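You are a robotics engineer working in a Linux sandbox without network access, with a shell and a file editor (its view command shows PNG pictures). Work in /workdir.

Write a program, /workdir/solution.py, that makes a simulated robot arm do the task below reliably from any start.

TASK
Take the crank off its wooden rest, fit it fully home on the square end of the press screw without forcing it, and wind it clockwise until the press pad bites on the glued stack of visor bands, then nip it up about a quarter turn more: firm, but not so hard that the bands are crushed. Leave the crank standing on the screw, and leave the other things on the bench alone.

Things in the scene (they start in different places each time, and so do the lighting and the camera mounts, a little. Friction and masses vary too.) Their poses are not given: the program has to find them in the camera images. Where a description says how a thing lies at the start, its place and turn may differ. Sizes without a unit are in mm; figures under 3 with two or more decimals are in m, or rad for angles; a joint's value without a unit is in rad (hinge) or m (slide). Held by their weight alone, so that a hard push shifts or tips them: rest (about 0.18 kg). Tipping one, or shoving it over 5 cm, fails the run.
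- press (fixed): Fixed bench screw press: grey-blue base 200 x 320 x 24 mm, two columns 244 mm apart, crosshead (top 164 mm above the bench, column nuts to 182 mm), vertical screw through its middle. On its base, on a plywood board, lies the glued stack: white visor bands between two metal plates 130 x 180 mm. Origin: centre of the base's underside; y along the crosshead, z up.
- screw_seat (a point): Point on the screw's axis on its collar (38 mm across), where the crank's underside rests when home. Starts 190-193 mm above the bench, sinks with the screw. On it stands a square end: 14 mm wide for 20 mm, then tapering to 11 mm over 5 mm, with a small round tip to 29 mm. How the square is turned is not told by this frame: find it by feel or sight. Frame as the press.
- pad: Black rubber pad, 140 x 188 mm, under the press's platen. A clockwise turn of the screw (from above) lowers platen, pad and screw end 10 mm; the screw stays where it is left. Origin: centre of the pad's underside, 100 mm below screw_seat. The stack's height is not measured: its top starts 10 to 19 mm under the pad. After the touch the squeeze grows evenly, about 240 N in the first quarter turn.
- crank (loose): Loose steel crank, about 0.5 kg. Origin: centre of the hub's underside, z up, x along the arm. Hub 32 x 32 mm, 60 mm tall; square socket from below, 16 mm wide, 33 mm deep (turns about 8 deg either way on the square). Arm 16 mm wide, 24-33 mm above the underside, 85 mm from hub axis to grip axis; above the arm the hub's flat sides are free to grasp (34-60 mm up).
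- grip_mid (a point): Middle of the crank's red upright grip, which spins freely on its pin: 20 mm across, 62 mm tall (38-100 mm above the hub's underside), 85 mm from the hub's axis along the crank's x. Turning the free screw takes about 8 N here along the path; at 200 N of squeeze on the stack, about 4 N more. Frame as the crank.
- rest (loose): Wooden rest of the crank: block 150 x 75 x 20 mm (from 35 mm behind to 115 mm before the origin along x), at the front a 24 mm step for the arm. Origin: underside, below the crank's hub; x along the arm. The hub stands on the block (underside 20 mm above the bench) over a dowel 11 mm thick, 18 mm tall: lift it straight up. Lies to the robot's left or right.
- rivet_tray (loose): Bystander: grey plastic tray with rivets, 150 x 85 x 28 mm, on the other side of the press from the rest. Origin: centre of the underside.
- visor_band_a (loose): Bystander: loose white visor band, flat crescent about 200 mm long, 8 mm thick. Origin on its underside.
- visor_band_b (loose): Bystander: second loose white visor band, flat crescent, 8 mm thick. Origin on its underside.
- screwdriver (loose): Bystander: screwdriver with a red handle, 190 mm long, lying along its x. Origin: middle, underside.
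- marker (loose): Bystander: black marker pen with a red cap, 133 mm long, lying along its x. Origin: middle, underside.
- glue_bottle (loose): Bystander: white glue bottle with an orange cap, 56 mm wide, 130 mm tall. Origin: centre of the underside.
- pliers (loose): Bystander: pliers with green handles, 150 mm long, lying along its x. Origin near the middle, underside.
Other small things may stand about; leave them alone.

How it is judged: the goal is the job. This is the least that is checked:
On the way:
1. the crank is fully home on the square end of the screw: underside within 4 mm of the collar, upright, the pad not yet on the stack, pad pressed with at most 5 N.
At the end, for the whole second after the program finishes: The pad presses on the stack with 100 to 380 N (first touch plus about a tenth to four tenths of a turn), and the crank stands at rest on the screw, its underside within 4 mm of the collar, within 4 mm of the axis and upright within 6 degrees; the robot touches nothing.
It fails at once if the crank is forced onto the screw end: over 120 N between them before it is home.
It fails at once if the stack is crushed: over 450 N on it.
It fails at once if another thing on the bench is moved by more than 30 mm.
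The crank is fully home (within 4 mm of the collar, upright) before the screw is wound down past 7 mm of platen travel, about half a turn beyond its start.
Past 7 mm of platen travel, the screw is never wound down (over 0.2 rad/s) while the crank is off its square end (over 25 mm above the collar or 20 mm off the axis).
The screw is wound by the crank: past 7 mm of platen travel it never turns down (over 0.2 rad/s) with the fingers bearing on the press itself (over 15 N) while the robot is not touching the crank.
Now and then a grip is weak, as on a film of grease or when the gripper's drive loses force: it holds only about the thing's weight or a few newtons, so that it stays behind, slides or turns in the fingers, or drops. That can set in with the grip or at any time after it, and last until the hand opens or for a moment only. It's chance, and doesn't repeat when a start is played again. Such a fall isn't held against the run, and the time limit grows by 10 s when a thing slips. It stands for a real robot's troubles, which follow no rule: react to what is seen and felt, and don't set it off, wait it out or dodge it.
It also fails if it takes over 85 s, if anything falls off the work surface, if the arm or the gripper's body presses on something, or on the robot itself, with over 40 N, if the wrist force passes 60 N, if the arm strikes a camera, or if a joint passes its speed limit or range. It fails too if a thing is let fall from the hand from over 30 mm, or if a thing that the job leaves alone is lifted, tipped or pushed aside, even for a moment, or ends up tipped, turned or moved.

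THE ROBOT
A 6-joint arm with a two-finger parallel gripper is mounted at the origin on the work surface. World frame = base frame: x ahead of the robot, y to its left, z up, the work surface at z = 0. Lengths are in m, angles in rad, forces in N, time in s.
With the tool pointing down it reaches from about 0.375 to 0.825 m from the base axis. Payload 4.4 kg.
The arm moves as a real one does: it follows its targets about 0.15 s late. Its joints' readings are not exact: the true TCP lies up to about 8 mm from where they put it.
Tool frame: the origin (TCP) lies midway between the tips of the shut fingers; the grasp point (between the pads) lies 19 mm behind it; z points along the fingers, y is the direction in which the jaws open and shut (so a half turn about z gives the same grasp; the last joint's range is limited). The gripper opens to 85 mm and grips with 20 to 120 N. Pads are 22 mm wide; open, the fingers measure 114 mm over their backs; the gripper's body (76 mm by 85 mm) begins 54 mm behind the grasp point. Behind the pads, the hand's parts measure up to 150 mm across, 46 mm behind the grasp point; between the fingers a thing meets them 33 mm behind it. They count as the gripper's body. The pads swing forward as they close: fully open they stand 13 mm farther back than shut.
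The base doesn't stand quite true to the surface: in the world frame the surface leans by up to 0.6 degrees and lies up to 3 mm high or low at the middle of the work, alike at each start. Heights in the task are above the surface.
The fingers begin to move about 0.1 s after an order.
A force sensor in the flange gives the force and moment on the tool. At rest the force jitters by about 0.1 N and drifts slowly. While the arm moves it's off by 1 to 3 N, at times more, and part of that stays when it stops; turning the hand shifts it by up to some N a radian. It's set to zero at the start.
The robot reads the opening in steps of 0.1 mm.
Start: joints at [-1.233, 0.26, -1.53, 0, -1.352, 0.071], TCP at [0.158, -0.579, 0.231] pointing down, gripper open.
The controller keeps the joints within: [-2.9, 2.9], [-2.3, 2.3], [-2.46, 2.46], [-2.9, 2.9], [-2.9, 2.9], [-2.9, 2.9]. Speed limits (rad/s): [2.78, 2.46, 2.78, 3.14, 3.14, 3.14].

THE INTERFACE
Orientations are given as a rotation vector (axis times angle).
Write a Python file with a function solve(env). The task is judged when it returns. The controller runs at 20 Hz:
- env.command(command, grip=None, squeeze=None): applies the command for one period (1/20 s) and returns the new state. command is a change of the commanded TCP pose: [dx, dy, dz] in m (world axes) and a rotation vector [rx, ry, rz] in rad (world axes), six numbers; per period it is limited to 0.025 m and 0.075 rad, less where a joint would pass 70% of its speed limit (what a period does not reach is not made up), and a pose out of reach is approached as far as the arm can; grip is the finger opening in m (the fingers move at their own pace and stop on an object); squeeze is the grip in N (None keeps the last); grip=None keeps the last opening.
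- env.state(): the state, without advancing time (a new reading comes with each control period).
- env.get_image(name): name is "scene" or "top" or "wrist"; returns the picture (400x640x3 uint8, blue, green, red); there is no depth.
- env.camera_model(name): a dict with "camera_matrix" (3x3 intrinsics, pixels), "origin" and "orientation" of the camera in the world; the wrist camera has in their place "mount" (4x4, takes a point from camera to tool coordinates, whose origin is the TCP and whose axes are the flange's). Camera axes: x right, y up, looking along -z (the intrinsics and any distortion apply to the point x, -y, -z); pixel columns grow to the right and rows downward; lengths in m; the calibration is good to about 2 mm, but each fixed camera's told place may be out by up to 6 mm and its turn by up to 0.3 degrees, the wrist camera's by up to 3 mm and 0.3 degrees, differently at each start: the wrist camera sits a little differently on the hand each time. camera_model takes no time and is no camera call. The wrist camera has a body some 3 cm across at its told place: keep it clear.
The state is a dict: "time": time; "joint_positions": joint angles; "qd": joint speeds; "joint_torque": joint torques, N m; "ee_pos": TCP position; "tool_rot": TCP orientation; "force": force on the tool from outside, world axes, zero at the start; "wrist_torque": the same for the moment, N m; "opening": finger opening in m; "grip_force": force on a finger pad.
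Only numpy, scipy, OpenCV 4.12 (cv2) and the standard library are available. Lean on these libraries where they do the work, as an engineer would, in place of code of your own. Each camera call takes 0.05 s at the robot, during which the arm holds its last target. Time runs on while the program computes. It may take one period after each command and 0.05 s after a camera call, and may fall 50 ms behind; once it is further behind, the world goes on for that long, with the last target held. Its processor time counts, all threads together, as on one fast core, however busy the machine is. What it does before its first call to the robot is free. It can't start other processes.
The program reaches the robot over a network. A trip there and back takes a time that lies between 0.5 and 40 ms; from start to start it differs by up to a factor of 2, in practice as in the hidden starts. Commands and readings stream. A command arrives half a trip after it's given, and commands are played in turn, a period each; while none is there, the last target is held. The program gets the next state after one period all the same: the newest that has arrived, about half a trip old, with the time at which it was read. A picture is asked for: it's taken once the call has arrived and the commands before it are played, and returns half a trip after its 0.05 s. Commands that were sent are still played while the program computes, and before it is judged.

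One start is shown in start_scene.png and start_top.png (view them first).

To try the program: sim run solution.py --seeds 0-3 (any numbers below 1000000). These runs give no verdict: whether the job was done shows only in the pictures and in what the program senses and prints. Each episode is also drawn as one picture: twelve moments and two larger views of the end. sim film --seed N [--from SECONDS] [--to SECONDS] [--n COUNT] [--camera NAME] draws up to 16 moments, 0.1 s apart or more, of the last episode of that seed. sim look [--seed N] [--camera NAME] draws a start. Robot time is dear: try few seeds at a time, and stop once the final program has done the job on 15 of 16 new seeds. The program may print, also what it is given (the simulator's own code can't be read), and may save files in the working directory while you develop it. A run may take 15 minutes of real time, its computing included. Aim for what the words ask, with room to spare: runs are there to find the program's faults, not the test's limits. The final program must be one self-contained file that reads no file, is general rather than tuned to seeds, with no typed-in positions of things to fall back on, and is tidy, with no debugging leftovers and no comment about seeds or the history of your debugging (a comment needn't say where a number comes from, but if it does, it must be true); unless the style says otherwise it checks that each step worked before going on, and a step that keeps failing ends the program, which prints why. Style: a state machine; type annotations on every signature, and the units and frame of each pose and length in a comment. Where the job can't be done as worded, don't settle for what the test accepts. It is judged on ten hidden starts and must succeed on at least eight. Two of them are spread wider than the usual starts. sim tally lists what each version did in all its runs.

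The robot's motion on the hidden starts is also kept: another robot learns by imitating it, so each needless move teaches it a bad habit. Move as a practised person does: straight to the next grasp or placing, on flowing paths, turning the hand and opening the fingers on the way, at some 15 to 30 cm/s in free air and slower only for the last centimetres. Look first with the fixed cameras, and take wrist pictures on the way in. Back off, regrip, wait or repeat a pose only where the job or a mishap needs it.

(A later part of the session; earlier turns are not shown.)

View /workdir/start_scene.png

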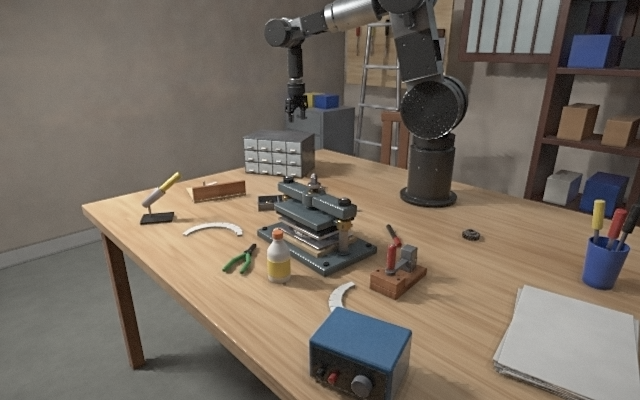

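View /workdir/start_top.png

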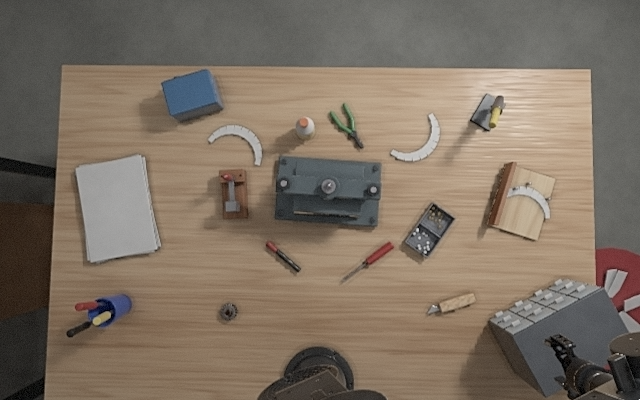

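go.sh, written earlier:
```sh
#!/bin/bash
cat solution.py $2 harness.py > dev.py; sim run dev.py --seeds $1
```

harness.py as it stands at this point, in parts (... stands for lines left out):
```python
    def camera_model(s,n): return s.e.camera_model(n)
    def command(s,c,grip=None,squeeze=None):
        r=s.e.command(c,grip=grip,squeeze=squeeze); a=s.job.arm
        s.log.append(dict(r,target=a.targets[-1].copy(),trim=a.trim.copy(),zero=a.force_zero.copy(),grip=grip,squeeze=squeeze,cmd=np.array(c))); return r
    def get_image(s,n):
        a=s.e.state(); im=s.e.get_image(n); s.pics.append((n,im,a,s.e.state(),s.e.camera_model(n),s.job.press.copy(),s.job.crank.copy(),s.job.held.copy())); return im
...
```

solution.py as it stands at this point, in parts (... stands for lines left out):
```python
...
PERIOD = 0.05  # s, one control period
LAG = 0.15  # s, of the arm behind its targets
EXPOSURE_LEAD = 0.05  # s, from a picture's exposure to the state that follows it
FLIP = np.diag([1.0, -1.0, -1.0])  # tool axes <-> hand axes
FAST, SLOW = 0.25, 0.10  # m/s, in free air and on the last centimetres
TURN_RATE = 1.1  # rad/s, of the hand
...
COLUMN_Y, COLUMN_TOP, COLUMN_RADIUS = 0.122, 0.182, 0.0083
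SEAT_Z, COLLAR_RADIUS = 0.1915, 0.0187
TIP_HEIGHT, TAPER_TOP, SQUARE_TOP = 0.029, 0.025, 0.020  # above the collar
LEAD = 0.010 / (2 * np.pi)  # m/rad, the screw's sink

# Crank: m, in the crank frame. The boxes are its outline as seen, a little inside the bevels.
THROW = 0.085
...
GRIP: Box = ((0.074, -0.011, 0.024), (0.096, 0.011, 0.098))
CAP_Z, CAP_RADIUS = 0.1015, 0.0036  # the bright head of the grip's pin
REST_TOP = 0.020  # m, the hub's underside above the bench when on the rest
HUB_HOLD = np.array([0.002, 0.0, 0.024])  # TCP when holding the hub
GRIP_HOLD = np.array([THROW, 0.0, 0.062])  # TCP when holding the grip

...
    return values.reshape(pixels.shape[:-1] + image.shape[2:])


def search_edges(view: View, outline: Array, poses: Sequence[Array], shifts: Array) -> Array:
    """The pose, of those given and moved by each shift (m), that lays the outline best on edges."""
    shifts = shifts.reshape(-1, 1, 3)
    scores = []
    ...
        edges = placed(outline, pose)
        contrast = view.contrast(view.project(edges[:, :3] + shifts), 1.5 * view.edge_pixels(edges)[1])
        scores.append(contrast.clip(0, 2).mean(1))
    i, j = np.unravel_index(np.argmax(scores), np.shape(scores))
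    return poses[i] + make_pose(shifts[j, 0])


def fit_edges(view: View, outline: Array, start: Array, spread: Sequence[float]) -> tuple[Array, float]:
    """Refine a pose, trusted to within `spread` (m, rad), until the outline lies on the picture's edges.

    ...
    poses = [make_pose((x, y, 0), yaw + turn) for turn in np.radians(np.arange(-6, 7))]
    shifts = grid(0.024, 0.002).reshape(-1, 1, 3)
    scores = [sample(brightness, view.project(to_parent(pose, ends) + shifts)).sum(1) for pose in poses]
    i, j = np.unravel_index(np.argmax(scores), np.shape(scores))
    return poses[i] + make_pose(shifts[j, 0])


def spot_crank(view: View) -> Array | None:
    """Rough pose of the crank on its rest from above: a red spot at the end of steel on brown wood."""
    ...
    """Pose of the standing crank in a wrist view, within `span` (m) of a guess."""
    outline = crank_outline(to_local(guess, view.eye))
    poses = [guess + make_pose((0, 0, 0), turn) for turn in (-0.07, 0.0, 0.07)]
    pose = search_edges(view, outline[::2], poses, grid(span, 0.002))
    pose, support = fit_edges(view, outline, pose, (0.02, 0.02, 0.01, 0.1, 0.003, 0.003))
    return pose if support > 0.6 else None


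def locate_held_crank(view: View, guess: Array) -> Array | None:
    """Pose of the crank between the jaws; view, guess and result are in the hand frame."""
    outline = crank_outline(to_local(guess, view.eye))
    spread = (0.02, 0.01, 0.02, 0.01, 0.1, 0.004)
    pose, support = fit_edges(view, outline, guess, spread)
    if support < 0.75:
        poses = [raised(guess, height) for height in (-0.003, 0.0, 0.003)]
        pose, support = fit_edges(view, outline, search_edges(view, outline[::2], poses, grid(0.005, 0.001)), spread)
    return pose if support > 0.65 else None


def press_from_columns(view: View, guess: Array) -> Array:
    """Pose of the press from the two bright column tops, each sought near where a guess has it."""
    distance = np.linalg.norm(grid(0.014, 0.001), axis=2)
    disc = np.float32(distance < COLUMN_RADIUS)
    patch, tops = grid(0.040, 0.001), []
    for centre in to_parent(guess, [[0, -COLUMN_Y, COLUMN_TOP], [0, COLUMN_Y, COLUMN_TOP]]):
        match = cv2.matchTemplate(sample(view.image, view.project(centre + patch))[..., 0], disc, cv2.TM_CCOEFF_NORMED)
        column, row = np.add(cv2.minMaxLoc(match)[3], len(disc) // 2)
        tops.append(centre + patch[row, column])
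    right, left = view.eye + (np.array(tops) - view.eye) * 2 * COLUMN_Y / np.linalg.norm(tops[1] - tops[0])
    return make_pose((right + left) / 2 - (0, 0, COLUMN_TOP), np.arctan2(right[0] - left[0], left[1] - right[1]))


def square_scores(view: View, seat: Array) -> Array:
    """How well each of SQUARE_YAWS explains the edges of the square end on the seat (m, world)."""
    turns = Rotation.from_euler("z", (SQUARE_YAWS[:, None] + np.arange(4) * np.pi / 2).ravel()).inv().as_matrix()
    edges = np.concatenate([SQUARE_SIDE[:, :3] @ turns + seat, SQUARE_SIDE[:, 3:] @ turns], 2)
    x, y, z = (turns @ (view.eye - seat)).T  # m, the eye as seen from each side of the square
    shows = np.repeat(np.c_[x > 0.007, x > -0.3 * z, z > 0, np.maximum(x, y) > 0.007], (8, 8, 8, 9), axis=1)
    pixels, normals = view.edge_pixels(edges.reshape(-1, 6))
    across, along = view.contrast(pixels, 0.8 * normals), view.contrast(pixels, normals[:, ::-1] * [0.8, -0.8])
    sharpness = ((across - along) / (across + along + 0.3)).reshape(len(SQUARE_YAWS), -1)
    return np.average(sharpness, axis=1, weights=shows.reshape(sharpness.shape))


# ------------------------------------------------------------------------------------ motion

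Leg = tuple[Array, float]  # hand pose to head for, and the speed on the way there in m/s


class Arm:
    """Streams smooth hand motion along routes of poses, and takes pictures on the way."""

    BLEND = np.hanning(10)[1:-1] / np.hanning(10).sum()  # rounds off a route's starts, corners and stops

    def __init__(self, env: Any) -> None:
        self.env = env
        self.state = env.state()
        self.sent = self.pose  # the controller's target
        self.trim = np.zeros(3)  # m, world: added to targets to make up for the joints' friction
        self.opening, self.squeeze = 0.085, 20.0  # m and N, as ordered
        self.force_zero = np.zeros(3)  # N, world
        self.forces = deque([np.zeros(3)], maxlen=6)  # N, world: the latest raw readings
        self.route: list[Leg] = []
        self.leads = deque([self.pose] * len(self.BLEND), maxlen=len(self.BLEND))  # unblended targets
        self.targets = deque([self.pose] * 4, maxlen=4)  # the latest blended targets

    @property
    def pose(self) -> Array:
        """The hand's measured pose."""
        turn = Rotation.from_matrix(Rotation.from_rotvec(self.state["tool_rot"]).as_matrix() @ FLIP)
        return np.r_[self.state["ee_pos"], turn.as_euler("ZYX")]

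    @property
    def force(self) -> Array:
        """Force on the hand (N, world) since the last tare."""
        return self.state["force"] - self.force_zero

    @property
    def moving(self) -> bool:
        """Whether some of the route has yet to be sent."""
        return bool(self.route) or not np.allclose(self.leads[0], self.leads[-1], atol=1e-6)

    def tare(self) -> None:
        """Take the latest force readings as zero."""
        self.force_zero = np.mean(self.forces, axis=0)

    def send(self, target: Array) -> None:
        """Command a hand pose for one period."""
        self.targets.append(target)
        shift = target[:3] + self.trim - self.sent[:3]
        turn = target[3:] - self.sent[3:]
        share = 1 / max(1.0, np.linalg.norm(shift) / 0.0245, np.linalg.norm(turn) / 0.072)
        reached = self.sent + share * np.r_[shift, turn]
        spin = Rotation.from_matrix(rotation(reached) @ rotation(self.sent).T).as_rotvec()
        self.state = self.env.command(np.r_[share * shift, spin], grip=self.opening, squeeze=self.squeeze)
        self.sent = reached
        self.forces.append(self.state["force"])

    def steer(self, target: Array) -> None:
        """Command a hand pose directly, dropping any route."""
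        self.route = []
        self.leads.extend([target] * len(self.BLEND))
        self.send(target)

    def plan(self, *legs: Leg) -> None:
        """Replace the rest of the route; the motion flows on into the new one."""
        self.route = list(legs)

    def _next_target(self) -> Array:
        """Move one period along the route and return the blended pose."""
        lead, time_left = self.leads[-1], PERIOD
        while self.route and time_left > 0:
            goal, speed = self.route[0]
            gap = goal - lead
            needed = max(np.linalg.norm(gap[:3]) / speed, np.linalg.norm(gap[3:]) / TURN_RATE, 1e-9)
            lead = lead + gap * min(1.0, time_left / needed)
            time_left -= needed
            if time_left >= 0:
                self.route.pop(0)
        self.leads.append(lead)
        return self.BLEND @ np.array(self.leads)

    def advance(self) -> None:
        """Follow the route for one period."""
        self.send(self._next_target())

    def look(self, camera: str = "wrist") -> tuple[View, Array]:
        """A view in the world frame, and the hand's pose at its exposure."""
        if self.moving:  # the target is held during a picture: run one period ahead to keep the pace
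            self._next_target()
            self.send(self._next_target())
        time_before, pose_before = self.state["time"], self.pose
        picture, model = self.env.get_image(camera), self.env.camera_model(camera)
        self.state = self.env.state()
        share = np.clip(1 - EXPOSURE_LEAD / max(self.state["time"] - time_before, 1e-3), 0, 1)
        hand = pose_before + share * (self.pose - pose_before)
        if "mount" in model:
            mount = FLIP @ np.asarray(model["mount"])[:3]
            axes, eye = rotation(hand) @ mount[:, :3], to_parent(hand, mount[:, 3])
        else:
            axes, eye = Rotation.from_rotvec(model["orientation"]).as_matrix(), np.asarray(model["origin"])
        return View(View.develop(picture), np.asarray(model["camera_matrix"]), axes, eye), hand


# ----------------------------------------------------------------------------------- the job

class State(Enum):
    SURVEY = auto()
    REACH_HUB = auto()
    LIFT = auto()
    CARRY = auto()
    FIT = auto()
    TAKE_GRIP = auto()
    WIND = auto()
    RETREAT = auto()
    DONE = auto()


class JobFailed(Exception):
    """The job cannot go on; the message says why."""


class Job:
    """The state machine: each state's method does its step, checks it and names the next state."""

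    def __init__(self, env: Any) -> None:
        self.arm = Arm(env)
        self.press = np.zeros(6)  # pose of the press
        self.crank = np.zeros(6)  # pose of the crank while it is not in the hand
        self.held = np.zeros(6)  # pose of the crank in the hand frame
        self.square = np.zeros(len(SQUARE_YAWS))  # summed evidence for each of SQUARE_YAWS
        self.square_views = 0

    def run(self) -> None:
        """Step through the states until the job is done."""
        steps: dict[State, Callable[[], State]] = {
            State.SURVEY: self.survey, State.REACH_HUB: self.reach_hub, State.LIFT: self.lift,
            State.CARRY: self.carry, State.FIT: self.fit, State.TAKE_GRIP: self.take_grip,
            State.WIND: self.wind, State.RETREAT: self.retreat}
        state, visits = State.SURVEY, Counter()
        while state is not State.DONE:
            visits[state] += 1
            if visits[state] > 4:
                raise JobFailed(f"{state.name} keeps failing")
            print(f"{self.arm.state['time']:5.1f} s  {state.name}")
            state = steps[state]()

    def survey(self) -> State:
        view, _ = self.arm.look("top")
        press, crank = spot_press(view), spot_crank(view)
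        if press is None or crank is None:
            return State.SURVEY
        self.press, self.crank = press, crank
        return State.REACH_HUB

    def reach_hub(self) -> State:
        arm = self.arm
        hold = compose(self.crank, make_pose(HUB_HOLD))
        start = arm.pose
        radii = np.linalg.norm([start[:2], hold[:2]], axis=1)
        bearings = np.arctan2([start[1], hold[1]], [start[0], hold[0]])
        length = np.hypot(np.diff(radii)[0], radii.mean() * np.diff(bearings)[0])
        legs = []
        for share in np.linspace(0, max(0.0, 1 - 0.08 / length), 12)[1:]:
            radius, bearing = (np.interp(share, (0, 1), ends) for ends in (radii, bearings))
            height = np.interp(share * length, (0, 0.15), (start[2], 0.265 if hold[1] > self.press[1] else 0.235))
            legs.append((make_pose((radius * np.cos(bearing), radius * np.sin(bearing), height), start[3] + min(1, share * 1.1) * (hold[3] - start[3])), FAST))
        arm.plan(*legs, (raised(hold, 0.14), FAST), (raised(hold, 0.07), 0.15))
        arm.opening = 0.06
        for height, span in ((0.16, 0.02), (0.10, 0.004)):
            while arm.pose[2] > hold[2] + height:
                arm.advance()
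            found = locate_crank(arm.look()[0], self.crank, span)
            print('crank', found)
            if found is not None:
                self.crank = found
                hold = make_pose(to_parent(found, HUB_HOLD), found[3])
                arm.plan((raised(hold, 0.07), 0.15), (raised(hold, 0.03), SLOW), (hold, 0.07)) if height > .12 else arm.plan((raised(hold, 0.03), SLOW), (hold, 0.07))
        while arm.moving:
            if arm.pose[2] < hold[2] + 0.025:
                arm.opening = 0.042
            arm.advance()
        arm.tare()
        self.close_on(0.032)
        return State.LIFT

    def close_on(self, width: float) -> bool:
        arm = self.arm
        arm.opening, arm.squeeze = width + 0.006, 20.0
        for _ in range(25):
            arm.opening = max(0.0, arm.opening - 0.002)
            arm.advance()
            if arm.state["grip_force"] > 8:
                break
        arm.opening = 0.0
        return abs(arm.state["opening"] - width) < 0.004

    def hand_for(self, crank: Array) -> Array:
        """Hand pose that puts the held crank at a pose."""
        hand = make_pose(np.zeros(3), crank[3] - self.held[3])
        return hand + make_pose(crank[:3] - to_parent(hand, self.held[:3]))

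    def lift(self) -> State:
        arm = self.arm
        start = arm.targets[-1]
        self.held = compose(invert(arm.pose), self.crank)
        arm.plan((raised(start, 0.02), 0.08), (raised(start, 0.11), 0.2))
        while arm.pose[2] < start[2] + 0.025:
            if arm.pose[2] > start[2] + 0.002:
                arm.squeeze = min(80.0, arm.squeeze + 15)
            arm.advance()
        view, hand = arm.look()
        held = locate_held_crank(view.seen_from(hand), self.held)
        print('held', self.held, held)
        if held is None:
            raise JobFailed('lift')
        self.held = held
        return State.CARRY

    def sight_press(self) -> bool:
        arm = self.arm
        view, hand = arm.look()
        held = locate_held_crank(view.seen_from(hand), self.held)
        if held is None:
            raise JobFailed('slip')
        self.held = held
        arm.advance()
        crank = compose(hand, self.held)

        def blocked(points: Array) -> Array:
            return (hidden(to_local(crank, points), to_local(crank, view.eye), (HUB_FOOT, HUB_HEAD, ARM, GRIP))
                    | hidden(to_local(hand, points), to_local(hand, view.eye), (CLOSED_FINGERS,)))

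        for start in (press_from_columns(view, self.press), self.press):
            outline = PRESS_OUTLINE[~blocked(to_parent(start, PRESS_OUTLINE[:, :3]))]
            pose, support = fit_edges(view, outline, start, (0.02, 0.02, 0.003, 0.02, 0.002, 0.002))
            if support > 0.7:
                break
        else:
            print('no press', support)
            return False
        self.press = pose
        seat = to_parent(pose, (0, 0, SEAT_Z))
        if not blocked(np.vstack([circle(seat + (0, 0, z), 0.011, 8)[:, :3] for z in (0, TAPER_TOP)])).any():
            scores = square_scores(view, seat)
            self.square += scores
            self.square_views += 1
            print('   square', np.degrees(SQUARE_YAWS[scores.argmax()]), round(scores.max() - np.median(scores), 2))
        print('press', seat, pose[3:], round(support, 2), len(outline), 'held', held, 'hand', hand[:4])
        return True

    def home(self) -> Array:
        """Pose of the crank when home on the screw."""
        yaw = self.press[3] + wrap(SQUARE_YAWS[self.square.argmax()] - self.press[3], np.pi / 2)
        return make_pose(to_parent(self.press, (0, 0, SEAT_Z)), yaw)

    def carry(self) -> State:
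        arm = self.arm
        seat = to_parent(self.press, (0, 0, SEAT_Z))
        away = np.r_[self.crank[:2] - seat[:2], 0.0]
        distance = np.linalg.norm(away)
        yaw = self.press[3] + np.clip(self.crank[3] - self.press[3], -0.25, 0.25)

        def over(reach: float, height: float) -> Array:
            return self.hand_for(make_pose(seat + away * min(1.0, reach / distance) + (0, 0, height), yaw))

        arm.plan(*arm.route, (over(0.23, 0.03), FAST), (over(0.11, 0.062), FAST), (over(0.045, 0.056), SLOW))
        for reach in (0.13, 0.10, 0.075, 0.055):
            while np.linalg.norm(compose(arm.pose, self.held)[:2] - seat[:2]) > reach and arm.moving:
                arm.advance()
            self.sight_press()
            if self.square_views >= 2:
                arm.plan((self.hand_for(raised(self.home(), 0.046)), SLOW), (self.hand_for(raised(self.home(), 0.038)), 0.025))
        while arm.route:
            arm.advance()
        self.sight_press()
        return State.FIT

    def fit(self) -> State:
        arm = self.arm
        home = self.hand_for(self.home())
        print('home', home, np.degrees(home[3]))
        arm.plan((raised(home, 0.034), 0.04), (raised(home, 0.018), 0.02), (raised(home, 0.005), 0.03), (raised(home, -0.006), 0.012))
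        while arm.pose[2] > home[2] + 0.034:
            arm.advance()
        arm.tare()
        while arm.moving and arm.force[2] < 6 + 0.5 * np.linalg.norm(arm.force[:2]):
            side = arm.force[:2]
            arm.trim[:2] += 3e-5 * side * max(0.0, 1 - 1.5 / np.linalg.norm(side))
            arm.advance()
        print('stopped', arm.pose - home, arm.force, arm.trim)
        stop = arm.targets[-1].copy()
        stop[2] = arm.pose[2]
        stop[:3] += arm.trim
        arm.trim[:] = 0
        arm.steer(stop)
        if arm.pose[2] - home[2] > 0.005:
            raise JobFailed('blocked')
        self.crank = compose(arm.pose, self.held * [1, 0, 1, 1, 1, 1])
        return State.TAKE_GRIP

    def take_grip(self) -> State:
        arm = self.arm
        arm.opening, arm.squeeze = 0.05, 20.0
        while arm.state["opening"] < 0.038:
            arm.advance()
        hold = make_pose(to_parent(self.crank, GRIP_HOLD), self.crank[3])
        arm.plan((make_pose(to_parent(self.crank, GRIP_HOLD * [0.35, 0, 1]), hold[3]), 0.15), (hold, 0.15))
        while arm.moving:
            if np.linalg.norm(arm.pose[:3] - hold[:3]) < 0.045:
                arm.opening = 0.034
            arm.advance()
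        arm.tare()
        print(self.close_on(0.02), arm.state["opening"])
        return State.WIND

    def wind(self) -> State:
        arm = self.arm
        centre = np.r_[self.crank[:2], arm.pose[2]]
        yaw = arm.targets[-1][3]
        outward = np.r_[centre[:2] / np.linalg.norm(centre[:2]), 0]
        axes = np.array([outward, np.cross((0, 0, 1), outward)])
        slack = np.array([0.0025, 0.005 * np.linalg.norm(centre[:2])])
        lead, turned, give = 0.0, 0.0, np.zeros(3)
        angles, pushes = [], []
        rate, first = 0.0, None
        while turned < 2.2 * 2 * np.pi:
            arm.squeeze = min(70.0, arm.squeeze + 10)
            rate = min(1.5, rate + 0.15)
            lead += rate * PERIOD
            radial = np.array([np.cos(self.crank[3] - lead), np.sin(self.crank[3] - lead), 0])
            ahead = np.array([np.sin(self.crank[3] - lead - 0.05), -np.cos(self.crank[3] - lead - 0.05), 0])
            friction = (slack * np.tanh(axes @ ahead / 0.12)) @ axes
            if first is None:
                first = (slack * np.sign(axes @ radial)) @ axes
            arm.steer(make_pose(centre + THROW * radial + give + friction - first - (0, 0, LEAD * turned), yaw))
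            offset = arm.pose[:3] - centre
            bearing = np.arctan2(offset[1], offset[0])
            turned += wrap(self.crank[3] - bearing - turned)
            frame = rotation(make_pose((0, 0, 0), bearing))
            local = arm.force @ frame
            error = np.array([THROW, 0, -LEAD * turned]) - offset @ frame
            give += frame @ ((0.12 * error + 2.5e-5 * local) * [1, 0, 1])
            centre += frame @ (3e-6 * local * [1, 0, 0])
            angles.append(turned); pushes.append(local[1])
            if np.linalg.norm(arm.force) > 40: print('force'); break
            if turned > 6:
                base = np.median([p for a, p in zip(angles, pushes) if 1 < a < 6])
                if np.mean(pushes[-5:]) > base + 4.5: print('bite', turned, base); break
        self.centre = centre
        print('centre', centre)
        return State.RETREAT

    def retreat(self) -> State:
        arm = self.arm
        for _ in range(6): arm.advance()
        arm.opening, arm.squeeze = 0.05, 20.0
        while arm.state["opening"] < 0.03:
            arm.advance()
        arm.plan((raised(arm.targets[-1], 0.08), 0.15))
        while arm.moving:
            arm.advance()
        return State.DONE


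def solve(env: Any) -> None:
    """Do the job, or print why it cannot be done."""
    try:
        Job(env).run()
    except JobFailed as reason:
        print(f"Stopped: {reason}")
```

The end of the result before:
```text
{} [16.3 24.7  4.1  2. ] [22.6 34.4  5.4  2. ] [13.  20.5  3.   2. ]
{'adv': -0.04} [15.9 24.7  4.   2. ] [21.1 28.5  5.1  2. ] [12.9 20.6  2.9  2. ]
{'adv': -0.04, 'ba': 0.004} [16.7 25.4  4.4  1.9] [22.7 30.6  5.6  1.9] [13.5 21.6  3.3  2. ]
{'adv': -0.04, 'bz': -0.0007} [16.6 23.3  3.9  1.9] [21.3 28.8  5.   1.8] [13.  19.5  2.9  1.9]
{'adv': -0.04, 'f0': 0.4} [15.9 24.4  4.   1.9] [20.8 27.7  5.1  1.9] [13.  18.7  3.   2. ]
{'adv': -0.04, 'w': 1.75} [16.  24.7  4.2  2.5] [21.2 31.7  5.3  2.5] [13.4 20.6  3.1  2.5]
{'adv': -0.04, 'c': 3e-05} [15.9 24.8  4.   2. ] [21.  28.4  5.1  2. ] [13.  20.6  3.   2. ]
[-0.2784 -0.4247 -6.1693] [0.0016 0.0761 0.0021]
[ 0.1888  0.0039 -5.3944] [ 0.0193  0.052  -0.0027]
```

```bash
cd /workdir; python3 - <<'E'
s=open('solution.py').read()
head=s[:s.index("# ------------------------------------------------------------------------------------ motion")]
head=head.replace("HUB_HOLD = np.array([0.002, 0.0, 0.024])  # TCP when holding the hub","HUB_WIDTH, GRIP_WIDTH = 0.032, 0.020\nHUB_HOLD = np.array([0.005, 0.0, 0.024])  # TCP when holding the hub: deep, and towards the centre of mass")
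head=head.replace('''FLIP = np.diag''','''SENSOR_HEIGHT = 0.205  # m, of the force sensor above the TCP
FLIP = np.diag''')
head=head.replace('''LEAD = 0.010 / (2 * np.pi)  # m/rad, the screw's sink
''','''SINK = 0.010 / (2 * np.pi)  # m/rad, of the screw
NIP = np.pi / 2  # rad, to wind on after the pad's first touch
NIP_SLOPE = 3.0  # N/rad, growth of the push on the grip after that touch
''')
i=head.index("def locate_held_crank");j=head.index("def press_from_columns")
head=head[:i]+'''def locate_held_crank(view: View, guess: Array) -> Array | None:
    """Pose of the crank between the jaws; view, guess and result are in the hand frame."""
    spread = (0.02, 0.01, 0.02, 0.01, 0.1, 0.004)
    outline = crank_outline(to_local(guess, view.eye))
    pose, support = fit_edges(view, outline, guess, spread)
    if support > 0.7 and grip_likeness(view, pose[None])[0] > 0.25:
        return pose

    # It is not where it was: between flat pads it can only have slid in x and z and pitched.
    pitches, xs, zs = np.radians(np.arange(-12, 55, 3)), np.arange(-0.016, 0.017, 0.002), np.arange(-0.05, 0.002, 0.002)
    poses = np.array([(x + 0.04 * np.sin(-pitch), guess[1], z + 0.04 * (1 - np.cos(pitch)), guess[3], pitch, 0)
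                      for pitch, x, z in itertools.product(pitches, xs - HUB_HOLD[0], zs)])
    likeness = grip_likeness(view, poses)
    likely = poses[np.argsort(-likeness)[:min(300, np.sum(likeness > 0.25))]]
    fits = []
    for pitch in np.unique(likely[:, 4]):
        group = likely[likely[:, 4] == pitch]
        outline = crank_outline(to_local(group[0], view.eye))
        pose, score = search_edges(view, outline, group[:1], group[:, :3] - group[0, :3])
        fits.append((score, pose, outline))
    fits = [fit_edges(view, outline, pose, spread) for _, pose, outline in sorted(fits, key=lambda fit: -fit[0])[:4]]
    pose, support = max(fits, key=lambda fit: fit[1], default=(None, 0.0))
    return pose if support > 0.55 else None


def grip_likeness(view: View, poses: Array) -> Array:
    """How much the picture shows a red ring round a grey pin head where each crank pose has the grip's top."""
    ring = circle((THROW, 0, CAP_Z - 0.004), 0.007, 8)[:, :3]
    head = circle((THROW, 0, CAP_Z), 0.0012, 3)[:, :3]
    turns = Rotation.from_euler("ZYX", poses[:, 3:]).inv().as_matrix()
    colours = sample(view.image, view.project(np.vstack([ring, head]) @ turns + poses[:, None, :3]))
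    redness = np.clip(2 * np.log(colours[..., 2] / colours[..., 1]), 0, 0.6)
    return redness[:, :len(ring)].mean(1) - redness[:, len(ring):].mean(1)


def locate_fitted_crank(view: View, seat: Array) -> Array | None:
    """Pose of the crank that stands, turned any way, on the screw's seat (m, world)."""
    poses = np.array([make_pose(seat + shift, yaw) for shift in grid(0.002, 0.002).reshape(-1, 3)
                      for yaw in np.radians(np.arange(-180, 180, 1.5))])
    likeness = grip_likeness(view, poses)
    guess = poses[likeness.argmax()]
    if likeness.max() < 0.25:
        return None
    return fit_edges(view, crank_outline(to_local(guess, view.eye)), guess, (0.002, 0.002, 0.004, 0.05, 0.003, 0.003))[0]


'''+head[j:]
head=head.replace('''shifts: Array) -> Array:
    """The pose, of those given and moved by each shift (m), that lays the outline best on edges."""''','''shifts: Array) -> tuple[Array, float]:
    """The pose, of those given and moved by each shift (m), that lays the outline best on edges; its score."""''')
head=head.replace('''    i, j = np.unravel_index(np.argmax(scores), np.shape(scores))
    return poses[i] + make_pose(shifts[j, 0])


def fit_edges''','''    i, j = np.unravel_index(np.argmax(scores), np.shape(scores))
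    return poses[i] + make_pose(shifts[j, 0]), float(scores[i][j])


def fit_edges''')
head=head.replace("pose = search_edges(view, outline[::2], poses, grid(span, 0.002))","pose, _ = search_edges(view, outline[::2], poses, grid(span, 0.002))")
tail='''# ------------------------------------------------------------------------------------ motion

Leg = tuple[Array, float]  # hand pose to head for, and the speed on the way there in m/s


class JobFailed(Exception):
    """The job cannot go on; the message says why."""


class Arm:
    """Streams smooth hand motion along routes of poses, and takes pictures on the way."""

    TICKS = 4  # route samples in a period
    BLEND = np.hanning(34)[1:-1] / np.hanning(34).sum()  # rounds off a route's starts, corners and stops

    def __init__(self, env: Any) -> None:
        self.env = env
        self.state = env.state()
        self.target = self.pose  # the hand pose last commanded
        self.opening, self.squeeze = 0.085, 20.0  # m and N, as ordered
        self.zero = np.zeros(6)  # force (N) and moment (N m) at the last tare, world axes
        self.loads = deque([np.zeros(6)], maxlen=5)  # the latest raw readings of the same
        self.route: list[Leg] = []
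        self.trail = deque([self.target] * len(self.BLEND), maxlen=len(self.BLEND))  # latest route samples

    @property
    def pose(self) -> Array:
        """The hand's measured pose."""
        turn = Rotation.from_matrix(Rotation.from_rotvec(self.state["tool_rot"]).as_matrix() @ FLIP)
        return np.r_[self.state["ee_pos"], turn.as_euler("ZYX")]

    @property
    def force(self) -> Array:
        """Force on the hand (N, world) since the last tare."""
        return self.state["force"] - self.zero[:3]

    @property
    def moment(self) -> Array:
        """Moment on the hand (N m, world axes) since the last tare."""
        return self.state["wrist_torque"] - self.zero[3:]

    @property
    def moving(self) -> bool:
        """Whether some of the route has yet to be sent."""
        return bool(self.route) or not np.allclose(self.trail[0], self.trail[-1], atol=1e-6)

    def tare(self) -> None:
        """Take the latest force readings as zero."""
        self.zero = np.mean(self.loads, axis=0)

    def holds(self, width: float) -> bool:
        """Whether the fingers stand on something about that wide (m)."""
        return abs(self.state["opening"] - width) < 0.005

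    def _send(self, target: Array) -> None:
        """Command a hand pose for one period, or as much of the step as the controller takes."""
        step = target - self.target
        step /= max(1.0, np.linalg.norm(step[:3]) / 0.0245, np.linalg.norm(step[3:]) / 0.072)
        spin = Rotation.from_matrix(rotation(self.target + step) @ rotation(self.target).T).as_rotvec()
        self.state = self.env.command(np.r_[step[:3], spin], grip=self.opening, squeeze=self.squeeze)
        self.target = self.target + step
        self.loads.append(np.r_[self.state["force"], self.state["wrist_torque"]])

    def steer(self, target: Array) -> None:
        """Command a hand pose directly for one period, dropping any route."""
        self.route = []
        self.trail.extend([target] * len(self.BLEND))
        self._send(target)

    def plan(self, *legs: Leg) -> None:
        """Replace the rest of the route; the motion flows on into the new one."""
        self.route = list(legs)

    def advance(self, ticks: int = TICKS) -> None:
        """Command one period, in which the route is followed for so many ticks."""
        for _ in range(ticks):
            point, time_left = self.trail[-1], PERIOD / self.TICKS
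            while self.route and time_left > 0:
                goal, speed = self.route[0]
                gap = goal - point
                needed = max(np.linalg.norm(gap[:3]) / speed, np.linalg.norm(gap[3:]) / TURN_RATE, 1e-9)
                point = point + gap * min(1.0, time_left / needed)
                time_left -= needed
                if time_left >= 0:
                    self.route.pop(0)
            self.trail.append(point)
        self._send(self.BLEND @ np.array(self.trail))

    def follow(self, until: Callable[[], bool] = lambda: False) -> bool:
        """Follow the route to its end or until the condition holds; False if stopped by a bump."""
        while self.moving and not until():
            before = self.loads[0][:3]
            self.advance()
            if np.linalg.norm(self.state["force"] - before) > 20 and np.linalg.norm(self.force) > 20:
                self.steer(self.pose)
                return False
        return True

    def travel(self, until: Callable[[], bool] = lambda: False) -> None:
        """Follow a route that should be free all the way."""
        if not self.follow(until):
            raise JobFailed("the hand ran into something")

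    def grasp(self, width: float) -> bool:
        """Close softly on a thing of that width (m), since the pads push down as they shut; True if held."""
        self.opening, self.squeeze = width + 0.006, 20.0
        for _ in range(12):
            self.opening = max(0.0, self.opening - 0.002)
            self.advance()
            if self.state["grip_force"] > 8:
                break
        self.opening = 0.0
        return self.holds(width)

    def release(self, width: float) -> None:
        """Open until the pads are clear of a thing of that width (m)."""
        self.opening, self.squeeze = width + 0.026, 20.0
        for _ in range(20):
            self.advance()
            if self.state["opening"] > width + 0.005:
                return
        raise JobFailed("the fingers do not open")

    def look(self, camera: str = "wrist") -> tuple[View, Array]:
        """A view in the world frame, and the hand's pose at its exposure.

        The target is held during a picture, so the steps before and after it are longer to keep the pace.
        """
        if self.moving:
            self.advance(self.TICKS + 3)
        time_before, pose_before = self.state["time"], self.pose
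        picture, model = self.env.get_image(camera), self.env.camera_model(camera)
        self.state = self.env.state()
        share = np.clip(1 - EXPOSURE_LEAD / max(self.state["time"] - time_before, 1e-3), 0, 1)
        hand = pose_before + share * (self.pose - pose_before)
        if self.moving:
            self.advance(self.TICKS + 3)
        if "mount" in model:
            mount = FLIP @ np.asarray(model["mount"])[:3]
            axes, eye = rotation(hand) @ mount[:, :3], to_parent(hand, mount[:, 3])
        else:
            axes, eye = Rotation.from_rotvec(model["orientation"]).as_matrix(), np.asarray(model["origin"])
        return View(View.develop(picture), np.asarray(model["camera_matrix"]), axes, eye), hand


def friction_lead(position: Array, heading: Array) -> Array:
    """Offset (m, world) that a target needs to overcome the joints' friction when moving along a unit heading."""
    reach = np.linalg.norm(position[:2])  # m, from the base axis
    outward = np.r_[position[:2] / reach, 0.0]
    around = np.cross((0, 0, 1), outward)
    return 0.002 * np.tanh(heading @ outward / 0.15) * outward + 0.0046 * reach * np.tanh(heading @ around / 0.07) * around


class BiteGauge:
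    """Finds the pad's first touch: the turn from which the push on the grip starts to climb."""

    def __init__(self) -> None:
        self.turns: list[float] = []  # rad, wound clockwise since the crank was fitted
        self.pushes: list[float] = []  # N, along the grip's path
        self.touch = np.inf  # rad, the turn at first touch
        self.rise = 0.0  # N, of the push since then

    def add(self, turn: float, push: float) -> None:
        """Take a reading and refit: a level, the once-a-turn swing of a sensor offset, and a ramp."""
        self.turns.append(turn)
        self.pushes.append(push)
        if turn < 0.95 * 2 * np.pi or len(self.turns) < 20:
            return
        turns, pushes = np.array(self.turns), np.array(self.pushes)
        touches = np.arange(0.9 * 2 * np.pi, turn + 0.04, 0.02)
        ramps = (turns[:, None] - touches).clip(0)
        basis = np.c_[np.ones(len(turns)), np.cos(turns), np.sin(turns)]
        solver = np.linalg.solve(basis.T @ basis + np.diag([0.0, 3.0, 3.0]), basis.T)
        free = pushes[:, None] - NIP_SLOPE * ramps
        misfits = np.sum(free * (free - basis @ (solver @ free)), axis=0)
        best = misfits.argmin()
        self.touch = touches[best]
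        self.rise = float(np.mean((pushes - basis @ solver @ free[:, best])[-4:]))


# ----------------------------------------------------------------------------------- the job

class State(Enum):
    SURVEY = auto()
    GO_TO_CRANK = auto()
    TAKE_HUB = auto()
    LIFT = auto()
    PUT_BACK = auto()
    CARRY = auto()
    FIT = auto()
    FIND_CRANK = auto()
    TAKE_GRIP = auto()
    RETAKE_GRIP = auto()
    WIND = auto()
    RETREAT = auto()
    DONE = auto()


class Job:
    """The state machine: each state's method does its step, checks it and names the next state."""

    MAX_VISITS = 5

    def __init__(self, env: Any) -> None:
        self.arm = Arm(env)
        self.press = np.zeros(6)  # pose of the press
        self.crank = np.zeros(6)  # pose of the crank where it last stood
        self.held = np.zeros(6)  # pose of the crank in the hand frame
        self.square = np.zeros(len(SQUARE_YAWS))  # summed evidence for each of SQUARE_YAWS
        self.square_views = 0
        self.view_yaw = 0.0  # rad, world: of the crank while the square end is looked at
        self.fitted = np.zeros(6)  # pose of the crank when it came home
        self.wound = 0.0  # rad, clockwise since then
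        self.gauge = BiteGauge()

    def run(self) -> None:
        """Step through the states until the job is done."""
        state, visits = State.SURVEY, Counter()
        while state is not State.DONE:
            visits[state] += 1
            if visits[state] > self.MAX_VISITS:
                raise JobFailed(f"{state.name} keeps failing")
            print(f"{self.arm.state['time']:5.1f} s  {state.name}")
            state = getattr(self, state.name.lower())()

    # Helpers.

    @property
    def seat(self) -> Array:
        """The screw's seat before any winding (m, world)."""
        return to_parent(self.press, (0, 0, SEAT_Z))

    @property
    def home(self) -> Array:
        """Pose of the crank when home, turned the handiest of the four ways the square allows."""
        handy = (self.press[3] + self.view_yaw) / 2
        return make_pose(self.seat, handy + wrap(SQUARE_YAWS[self.square.argmax()] - handy, np.pi / 2))

    def carried(self) -> Array:
        """Pose of the held crank."""
        return compose(self.arm.pose, self.held)

    def hand_for(self, crank: Array) -> Array:
        """Hand pose that brings the held crank to an upright pose; the socket's play takes up a slight tilt."""
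        pitch = -self.held[4] if abs(self.held[4]) > 0.035 else 0.0
        hand = np.array([0, 0, 0, crank[3] - self.held[3], pitch, 0])
        return hand + make_pose(crank[:3] - to_parent(hand, self.held[:3]))

    def sight_held(self, view: View, hand: Array) -> bool:
        """Update how the crank sits in the hand from a wrist view taken at a hand pose; False if it is gone."""
        held = locate_held_crank(view.seen_from(hand), self.held) if self.arm.holds(HUB_WIDTH) else None
        print('   held', held)
        if held is not None:
            self.held = held
        return held is not None

    def sight_press(self, view: View, hand: Array) -> bool:
        """Update the press's pose, and the square end's turn if it shows; False if the press is not made out."""
        crank = compose(hand, self.held)

        def blocked(points: Array) -> Array:
            """Which points (m, world) lie behind the crank or the fingers."""
            return (hidden(to_local(crank, points), to_local(crank, view.eye), (HUB_FOOT, HUB_HEAD, ARM, GRIP))
                    | hidden(to_local(hand, points), to_local(hand, view.eye), (CLOSED_FINGERS,)))

        for start in (press_from_columns(view, self.press), self.press):
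            outline = PRESS_OUTLINE[~blocked(to_parent(start, PRESS_OUTLINE[:, :3]))]
            if len(outline) < 30 or np.abs(start - self.press)[:3].max() > 0.025:
                continue
            pose, support = fit_edges(view, outline, start, (0.02, 0.02, 0.003, 0.02, 0.002, 0.002))
            print('   press', to_parent(pose, (0, 0, SEAT_Z)), pose[3], round(support, 2), len(outline), 'hand', hand[:4])
            if support > 0.72:
                self.press = pose
                if not blocked(np.vstack([circle(self.seat + (0, 0, z), 0.011, 8)[:, :3] for z in (0, TAPER_TOP)])).any():
                    scores = square_scores(view, self.seat)
                    print('   square', np.degrees(SQUARE_YAWS[scores.argmax()]), round(scores.max() - np.median(scores), 2))
                    self.square += scores
                    self.square_views += 1
                return True
        return False

    # States.

    def survey(self) -> State:
        """Find the press and the crank with the top camera."""
        view, _ = self.arm.look("top")
        press, crank = spot_press(view), spot_crank(view)
        if press is None or crank is None:
            return State.SURVEY
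        self.press, self.crank = press, crank
        return State.GO_TO_CRANK

    def go_to_crank(self) -> State:
        """Swing round the base to above the crank, high enough to pass over the press."""
        arm = self.arm
        start, hold = arm.target, compose(self.crank, make_pose(HUB_HOLD))
        radii = np.linalg.norm([start[:2], hold[:2]], axis=1)
        bearings = np.arctan2([start[1], hold[1]], [start[0], hold[0]])
        length = np.hypot(np.ptp(radii), radii.mean() * np.ptp(bearings))  # m
        passes_press = (start[1] - self.press[1]) * (hold[1] - self.press[1]) < 0
        cruise = 0.265 if passes_press else start[2]  # m, world z
        legs = []
        for share in np.linspace(0, max(0.0, 1 - 0.07 / length), 13)[1:]:
            radius, bearing = np.interp(share, (0, 1), radii), np.interp(share, (0, 1), bearings)
            height = np.interp(share * length, (0, 0.15), (start[2], cruise))
            yaw = np.interp(share, (0, 0.85), (start[3], hold[3]))
            legs.append((make_pose((radius * np.cos(bearing), radius * np.sin(bearing), height), yaw), FAST))
        arm.plan(*legs, (raised(hold, 0.14), FAST), (raised(hold, 0.07), 0.16))
        arm.opening = 0.06
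        arm.travel(lambda: np.linalg.norm(arm.pose[:3] - hold[:3]) < 0.185)
        return State.TAKE_HUB

    def take_hub(self) -> State:
        """Come down on the hub, correcting by wrist pictures on the way, and close on it."""
        arm = self.arm
        found = locate_crank(arm.look()[0], self.crank, 0.022)
        print('   crank', found)
        if found is None:
            arm.travel()
            found = locate_crank(arm.look()[0], self.crank, 0.03)
            if found is None:
                return State.FIND_CRANK
        hold = make_pose(to_parent(found, HUB_HOLD), found[3])
        above = [(raised(hold, 0.07), 0.16)] if arm.trail[-1][2] > hold[2] + 0.07 else []
        arm.plan(*above, (raised(hold, 0.02), 0.13), (hold, 0.07))
        arm.travel(lambda: arm.pose[2] < hold[2] + 0.11)
        closer = locate_crank(arm.look()[0], found, 0.004)
        print('   crank', closer)
        self.crank = found if closer is None else closer
        hold = make_pose(to_parent(self.crank, HUB_HOLD), self.crank[3])
        arm.plan(*[(raised(hold, 0.02), 0.13)] * (arm.trail[-1][2] > hold[2] + 0.02), (hold, 0.07))
        arm.tare()
        if not arm.follow(lambda: arm.pose[2] < hold[2] + 0.025):
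            return State.PUT_BACK
        arm.opening = HUB_WIDTH + 0.01
        if not arm.follow():
            return State.PUT_BACK
        arm.tare()
        if not arm.grasp(HUB_WIDTH):
            return State.PUT_BACK
        self.held = compose(invert(arm.pose), self.crank)
        return State.LIFT

    def lift(self) -> State:
        """Draw the crank straight up off its dowel, and see that it comes along as it was taken."""
        arm = self.arm
        start, taken = arm.target, self.held
        arm.plan((raised(start, 0.02), 0.08), (raised(start, 0.10), 0.18))
        while arm.pose[2] < start[2] + 0.008 and arm.moving:
            if arm.pose[2] > start[2] + 0.001:
                arm.squeeze = min(80.0, arm.squeeze + 20)
            arm.advance()
        arm.squeeze = 80.0
        seen = self.sight_held(*arm.look())
        if not seen or abs(self.held[2] - taken[2]) > 0.005 or abs(self.held[4]) > 0.06:
            return State.PUT_BACK
        return State.CARRY

    def put_back(self) -> State:
        """After a bad grasp, lower the crank to where it stood, let go, and rise for another try."""
        arm = self.arm
        hold = make_pose(to_parent(self.crank, HUB_HOLD), self.crank[3])
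        if arm.opening == 0.0:
            arm.plan((raised(hold, 0.015), SLOW), (hold, 0.03))
            arm.follow(lambda: arm.force[2] > 8)
            arm.steer(arm.pose * [1, 1, 1, 1, 0, 0])
        arm.release(HUB_WIDTH)
        arm.plan((raised(hold, 0.11), 0.18))
        arm.travel()
        return State.TAKE_HUB

    def carry(self) -> State:
        """Bring the crank over the screw from the side, where it does not hide the square end, and turn it to match."""
        arm = self.arm
        start = self.carried()
        away = start[:2] - self.seat[:2]
        side = 1.0 if away[1] > 0 else -1.0
        abeam = side * 1.8  # rad, from the crank's arm to the side it comes in from
        self.view_yaw = self.press[3] + np.clip(wrap(np.arctan2(away[1], away[0]) - abeam - self.press[3]), -0.3, 0.3)
        inward = np.array([np.cos(self.view_yaw + abeam), np.sin(self.view_yaw + abeam)])

        def over(offset: Array, height: float) -> Array:
            """Hand pose for the crank at a level offset from the seat and a height above it (m, world axes)."""
            return self.hand_for(make_pose(self.seat + np.r_[offset, height], self.view_yaw))

        def distance() -> float:
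            """Of the crank from the screw's axis (m)."""
            return float(np.linalg.norm(self.carried()[:2] - self.seat[:2]))

        looked_enough = self.square_views >= 3
        if distance() > 0.15:
            clear = 0.11 * inward + (away - 0.11 * inward) * min(1.0, 0.14 / np.linalg.norm(away - 0.11 * inward))
            arm.plan(*arm.route, (over(clear, 0.035), FAST), (over(0.11 * inward, 0.06), FAST), (over(0.04 * inward, 0.056), SLOW))
            arm.travel(lambda: distance() < 0.135 or not arm.holds(HUB_WIDTH))
        elif not looked_enough:
            arm.plan((over(away, 0.056), SLOW), (over(0.07 * inward, 0.056), SLOW))
            arm.travel()
        for _ in range(6):
            view, hand = arm.look()
            if not self.sight_held(view, hand):
                return State.FIND_CRANK
            arm.advance()
            self.sight_press(view, hand)
            if self.square_views >= 2:
                arm.plan((self.hand_for(raised(self.home, 0.048)), SLOW), (self.hand_for(raised(self.home, 0.038)), 0.028))
            if self.square_views >= 3:
                break
        if self.square_views < 2:
            return State.CARRY
        arm.travel(lambda: not arm.route)
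        view, hand = arm.look()
        if not self.sight_held(view, hand):
            return State.FIND_CRANK
        self.sight_press(view, hand)
        offset = compose(hand, self.held) - self.home
        return State.FIT if np.linalg.norm(offset[:2]) < 0.008 and abs(offset[4]) < 0.07 else State.CARRY

    def fit(self) -> State:
        """Lower the socket over the square end, giving way sideways; if it sits on the taper, turn until it drops."""
        arm = self.arm
        home = self.home
        height = compose(arm.target, self.held)[2] - home[2]  # m, commanded above home
        give, twist = np.zeros(3), 0.0  # m (world) and rad, added to home
        sense = 1.0 if home[3] < self.press[3] else -1.0
        sweep = [0.35 * sense, -1.35 * sense]  # rad, the twists to feel through
        stalled = 0
        for _ in range(int(12 / PERIOD)):
            gap = self.carried()[2] - home[2]  # m, measured above home
            if gap > TIP_HEIGHT + 0.003:
                arm.tare()
            push = arm.force[2]
            if gap < -0.004 or (gap < 0.003 and push > 6) or not arm.holds(HUB_WIDTH):
                break
            stalled += push > 5
            if stalled > 3 and gap > SQUARE_TOP - 0.003:
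                if not sweep or gap > TAPER_TOP + 0.0025:
                    break
                twist += np.clip(sweep[0] - twist, -0.02, 0.02)
                if abs(sweep[0] - twist) < 1e-6:
                    sweep.pop(0)
            elif stalled > 30:
                break
            sideways = np.array([-arm.moment[1], arm.moment[0], 0.0]) / SENSOR_HEIGHT  # N, steadier than the force reading
            give += 2.5e-5 * sideways * max(0.0, 1 - 2.5 / max(np.linalg.norm(sideways), 1e-6))
            speed = np.interp(height, (0.0, 0.004, 0.016, 0.02, 0.028, 0.034), (0.008, 0.035, 0.035, 0.02, 0.02, 0.028))
            height -= PERIOD * speed * np.clip((9 - push) / 7, -0.6, 1)
            goal = self.hand_for(home + make_pose(give + (0, 0, height), twist))
            arm.steer(arm.target + (goal - arm.target) * [0.5, 0.5, 1, 0.5, 0.5, 0.5])
        print('   stop gap', gap, 'F', arm.force, 'give', give, 'twist', twist, 'stalled', stalled, 'err', (self.carried() - home)[:2])
        arm.steer(np.r_[arm.target[:2], arm.pose[2], arm.target[3:]])

        if not self.sight_held(*arm.look()):
            return State.FIND_CRANK
        crank = self.carried()
        print('   fitted', crank - home)
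        if crank[2] - home[2] < 0.0035 and np.linalg.norm(crank[:2] - home[:2]) < 0.005:
            # The jaws centre the hub, so any sideways offset that the camera shows is the camera's own.
            self.crank = self.fitted = make_pose(to_parent(arm.pose, self.held[:3] * [1, 0, 1]), crank[3])
            return State.TAKE_GRIP
        arm.plan((self.hand_for(make_pose((*crank[:2], home[2] + 0.048), crank[3])), 0.06))
        arm.travel()
        return State.CARRY

    def find_crank(self) -> State:
        raise JobFailed("the crank is lost")

    def take_grip(self) -> State:
        """Let go of the hub and slide the open fingers up and along the arm onto the grip."""
        arm = self.arm
        arm.release(HUB_WIDTH)
        yaw = self.crank[3]
        hold = make_pose(to_parent(self.crank, GRIP_HOLD), yaw)
        arm.plan((make_pose(to_parent(self.crank, GRIP_HOLD * [0.35, 0, 1]), yaw), 0.16),
                 (make_pose(to_parent(self.crank, GRIP_HOLD * [0.85, 0, 1]), yaw), 0.16), (hold, 0.06))
        arm.tare()
        free = arm.follow(lambda: np.linalg.norm(arm.pose[:3] - hold[:3]) < 0.04)
        return self.close_on_grip() if free else State.RETAKE_GRIP

    def close_on_grip(self) -> State:
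        """End the route onto the grip and close on it."""
        self.arm.opening = GRIP_WIDTH + 0.014
        if not self.arm.follow():
            return State.RETAKE_GRIP
        self.arm.tare()
        return State.WIND if self.arm.grasp(GRIP_WIDTH) else State.RETAKE_GRIP

    def rise_and_see(self) -> Array:
        """Let go of the grip, rise clear of it, and return the crank's pose on the screw."""
        arm = self.arm
        arm.release(GRIP_WIDTH)
        seat = self.fitted[:3] - (0, 0, SINK * self.wound)
        arm.plan((np.r_[arm.target[:2], seat[2] + CAP_Z + 0.03, arm.target[3], 0, 0], 0.16))
        arm.travel()
        for _ in range(2):
            crank = locate_fitted_crank(arm.look()[0], seat)
            if crank is not None:
                print('   on screw', crank[:3] - seat, wrap(self.fitted[3] - self.wound - crank[3]))
                self.wound += wrap(self.fitted[3] - self.wound - crank[3])
                return crank
        raise JobFailed("the crank is not seen on the screw")

    def retake_grip(self) -> State:
        """Find the grip that has slipped away and come down on it again."""
        arm = self.arm
        crank = self.rise_and_see()
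        if self.wound - self.gauge.touch > 0.8 * NIP:
            return State.DONE
        hold = make_pose(to_parent(make_pose(self.fitted[:3], crank[3]), GRIP_HOLD) - (0, 0, SINK * self.wound), arm.target[3])
        arm.plan((raised(hold, 0.05), 0.16), (raised(hold, 0.012), 0.12), (hold, 0.06))
        arm.tare()
        return self.close_on_grip() if arm.follow(lambda: arm.pose[2] < hold[2] + 0.025) else State.RETAKE_GRIP

    def wind(self) -> State:
        """Lead the grip clockwise round the screw, yielding across its path, to a quarter turn past the bite."""
        arm, gauge = self.arm, self.gauge
        start, yaw = self.wound, arm.target[3]
        centre = np.r_[self.fitted[:2], arm.pose[2] + SINK * start]  # m, world: of the TCP's helix at no turn
        self.centre = centre
        ordered, rate = start, 0.0  # rad and rad/s, of the commanded winding
        give = np.array([0.0, 0.0, -0.002])  # m, world: the correction built up so far
        outward_force = 0.0  # N
        pushes: deque[float] = deque(maxlen=4)
        while True:
            remaining = min(gauge.touch, 2.1 * 2 * np.pi) + NIP - self.wound
            if remaining < 0.04 or gauge.rise > 6.5:
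                break
            rate = min(1.6, rate + 0.16, max(0.2, np.sqrt(3.2 * max(0.0, remaining - 1.2 * LAG * rate))))
            ordered += rate * PERIOD
            outward, back, _ = rotation(make_pose(centre, self.fitted[3] - ordered)).T
            point = centre + THROW * outward - (0, 0, SINK * self.wound)
            arm.squeeze = min(70.0, arm.squeeze + 10)
            arm.steer(make_pose(point + give + friction_lead(point, -back + 0.04 * outward) + 4e-5 * outward_force * outward, yaw))

            offset = arm.pose[:3] - centre
            self.wound += wrap(self.fitted[3] - np.arctan2(offset[1], offset[0]) - self.wound)
            axes = rotation(make_pose(centre, self.fitted[3] - self.wound))
            outward_force, push, lift = arm.force @ axes
            give += axes @ (1.5e-5 * outward_force, 0, 1.5e-5 * lift - 0.09 * (offset[2] + SINK * self.wound))
            engaged = self.wound > start + 0.4  # the socket's play is taken up
            if engaged:
                pushes.append(push)
            slack = len(pushes) == pushes.maxlen and max(pushes) < 2.5
            if slack or not arm.holds(GRIP_WIDTH) or np.linalg.norm(arm.force) > 40 or ordered - self.wound > 0.8:
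                print('   lost', slack, arm.state['opening'], arm.force)
                arm.steer(arm.target)
                return State.RETAKE_GRIP
            if engaged:
                gauge.add(self.wound, push)
        print('   wound', self.wound / 2 / np.pi, 'touch', gauge.touch / 2 / np.pi, 'rise', gauge.rise, 'level', np.median(gauge.pushes))
        return State.RETREAT

    def retreat(self) -> State:
        """Let go, rise clear, and check the nip and that the crank stands on the screw."""
        crank = self.rise_and_see()
        if self.gauge.rise < 2.0:
            raise JobFailed("the pad was not felt to bite")
        print(f"Nipped {(self.wound - self.gauge.touch) / (2 * np.pi):.2f} turn past first touch")
        return State.DONE


def solve(env: Any) -> None:
    """Do the job, or print why it cannot be done."""
    try:
        Job(env).run()
    except JobFailed as reason:
        print(f"Stopped: {reason}")
'''
open('solution.py','w').write(head+tail)
h=open('harness.py').read()
h=h.replace("target=a.targets[-1].copy(),trim=a.trim.copy(),zero=a.force_zero.copy()","target=a.target+np.r_[c[:3],0,0,0],trim=np.zeros(3),zero=a.zero[:3].copy()")
open('harness.py','w').write(h)
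E
./go.sh 2-4
```

```text
seed 2: ran (6.47 s)
  peaks (forces smoothed over 0.04 s; joint_speed as a share of its limit): {'wrist_N': 1.21, 'joint_speed': 0.19}
  printed:
      0.0 s  SURVEY
      0.1 s  GO_TO_CRANK
      4.5 s  TAKE_HUB
       crank [ 0.3626  0.2641  0.0237  0.2162 -0.0002 -0.0005]
       crank [0.3624 0.2642 0.0229 0.2127 0.0003 0.0004]
    Traceback (most recent call last):
      File "/workdir/dev.py", line 983, in solve
        j.run()
        ~~~~~^^
      File "/workdir/dev.py", line 622, in run
        state = getattr(self, state.name.lower())()
      File "/workdir/dev.py", line 729, in take_hub
        arm.plan(*[(raised(hold, 0.02), 0.13)] * (arm.trail[-1][2] > hold[2] + 0.02), (hold, 0.07))
                  ~~~~~~~~~~~~~~~~~~~~~~~~~~~~~^~~~~~~~~~~~~~~~~~~~~~~~~~~~~~~~~~~~~
    TypeError: can't multiply sequence by non-int of type 'numpy.bool'
    
    LOG d/r_8457327.pkl
seed 3: ran (6.72 s)
  peaks (forces smoothed over 0.04 s; joint_speed as a share of its limit): {'wrist_N': 1.15, 'joint_speed': 0.17}
  printed:
      0.0 s  SURVEY
      0.1 s  GO_TO_CRANK
      4.8 s  TAKE_HUB
       crank [ 0.4227  0.3096  0.0251  0.3267 -0.0001 -0.0001]
       crank [ 0.4227  0.3096  0.0243  0.3257  0.0008 -0.0013]
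    Traceback (most recent call last):
      File "/workdir/dev.py", line 983, in solve
        j.run()
        ~~~~~^^
      File "/workdir/dev.py", line 622, in run
        state = getattr(self, state.name.lower())()
      File "/workdir/dev.py", line 729, in take_hub
        arm.plan(*[(raised(hold, 0.02), 0.13)] * (arm.trail[-1][2] > hold[2] + 0.02), (hold, 0.07))
                  ~~~~~~~~~~~~~~~~~~~~~~~~~~~~~^~~~~~~~~~~~~~~~~~~~~~~~~~~~~~~~~~~~~
    TypeError: can't multiply sequence by non-int of type 'numpy.bool'
    
    LOG d/r_8456249.pkl
seed 4: ran (6.42 s)
  peaks (forces smoothed over 0.04 s; joint_speed as a share of its limit): {'wrist_N': 1.14, 'joint_speed': 0.15}
  printed:
      0.0 s  SURVEY
      0.1 s  GO_TO_CRANK
      4.5 s  TAKE_HUB
       crank [ 0.5613  0.2299  0.0222  0.0205 -0.0001 -0.0011]
       crank [ 0.5611  0.2294  0.0214  0.0219  0.0009 -0.002 ]
    Traceback (most recent call last):
      File "/workdir/dev.py", line 983, in solve
        j.run()
        ~~~~~^^
      File "/workdir/dev.py", line 622, in run
        state = getattr(self, state.name.lower())()
      File "/workdir/dev.py", line 729, in take_hub
        arm.plan(*[(raised(hold, 0.02), 0.13)] * (arm.trail[-1][2] > hold[2] + 0.02), (hold, 0.07))
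                  ~~~~~~~~~~~~~~~~~~~~~~~~~~~~~^~~~~~~~~~~~~~~~~~~~~~~~~~~~~~~~~~~~~
    TypeError: can't multiply sequence by non-int of type 'numpy.bool'
    
    LOG d/r_8455939.pkl
seed 2 drawn, picture: /workdir/pics/film_9_2.png
seed 3 drawn, picture: /workdir/pics/film_9_3.png
seed 4 drawn, picture: /workdir/pics/film_9_4.png
3 run
```

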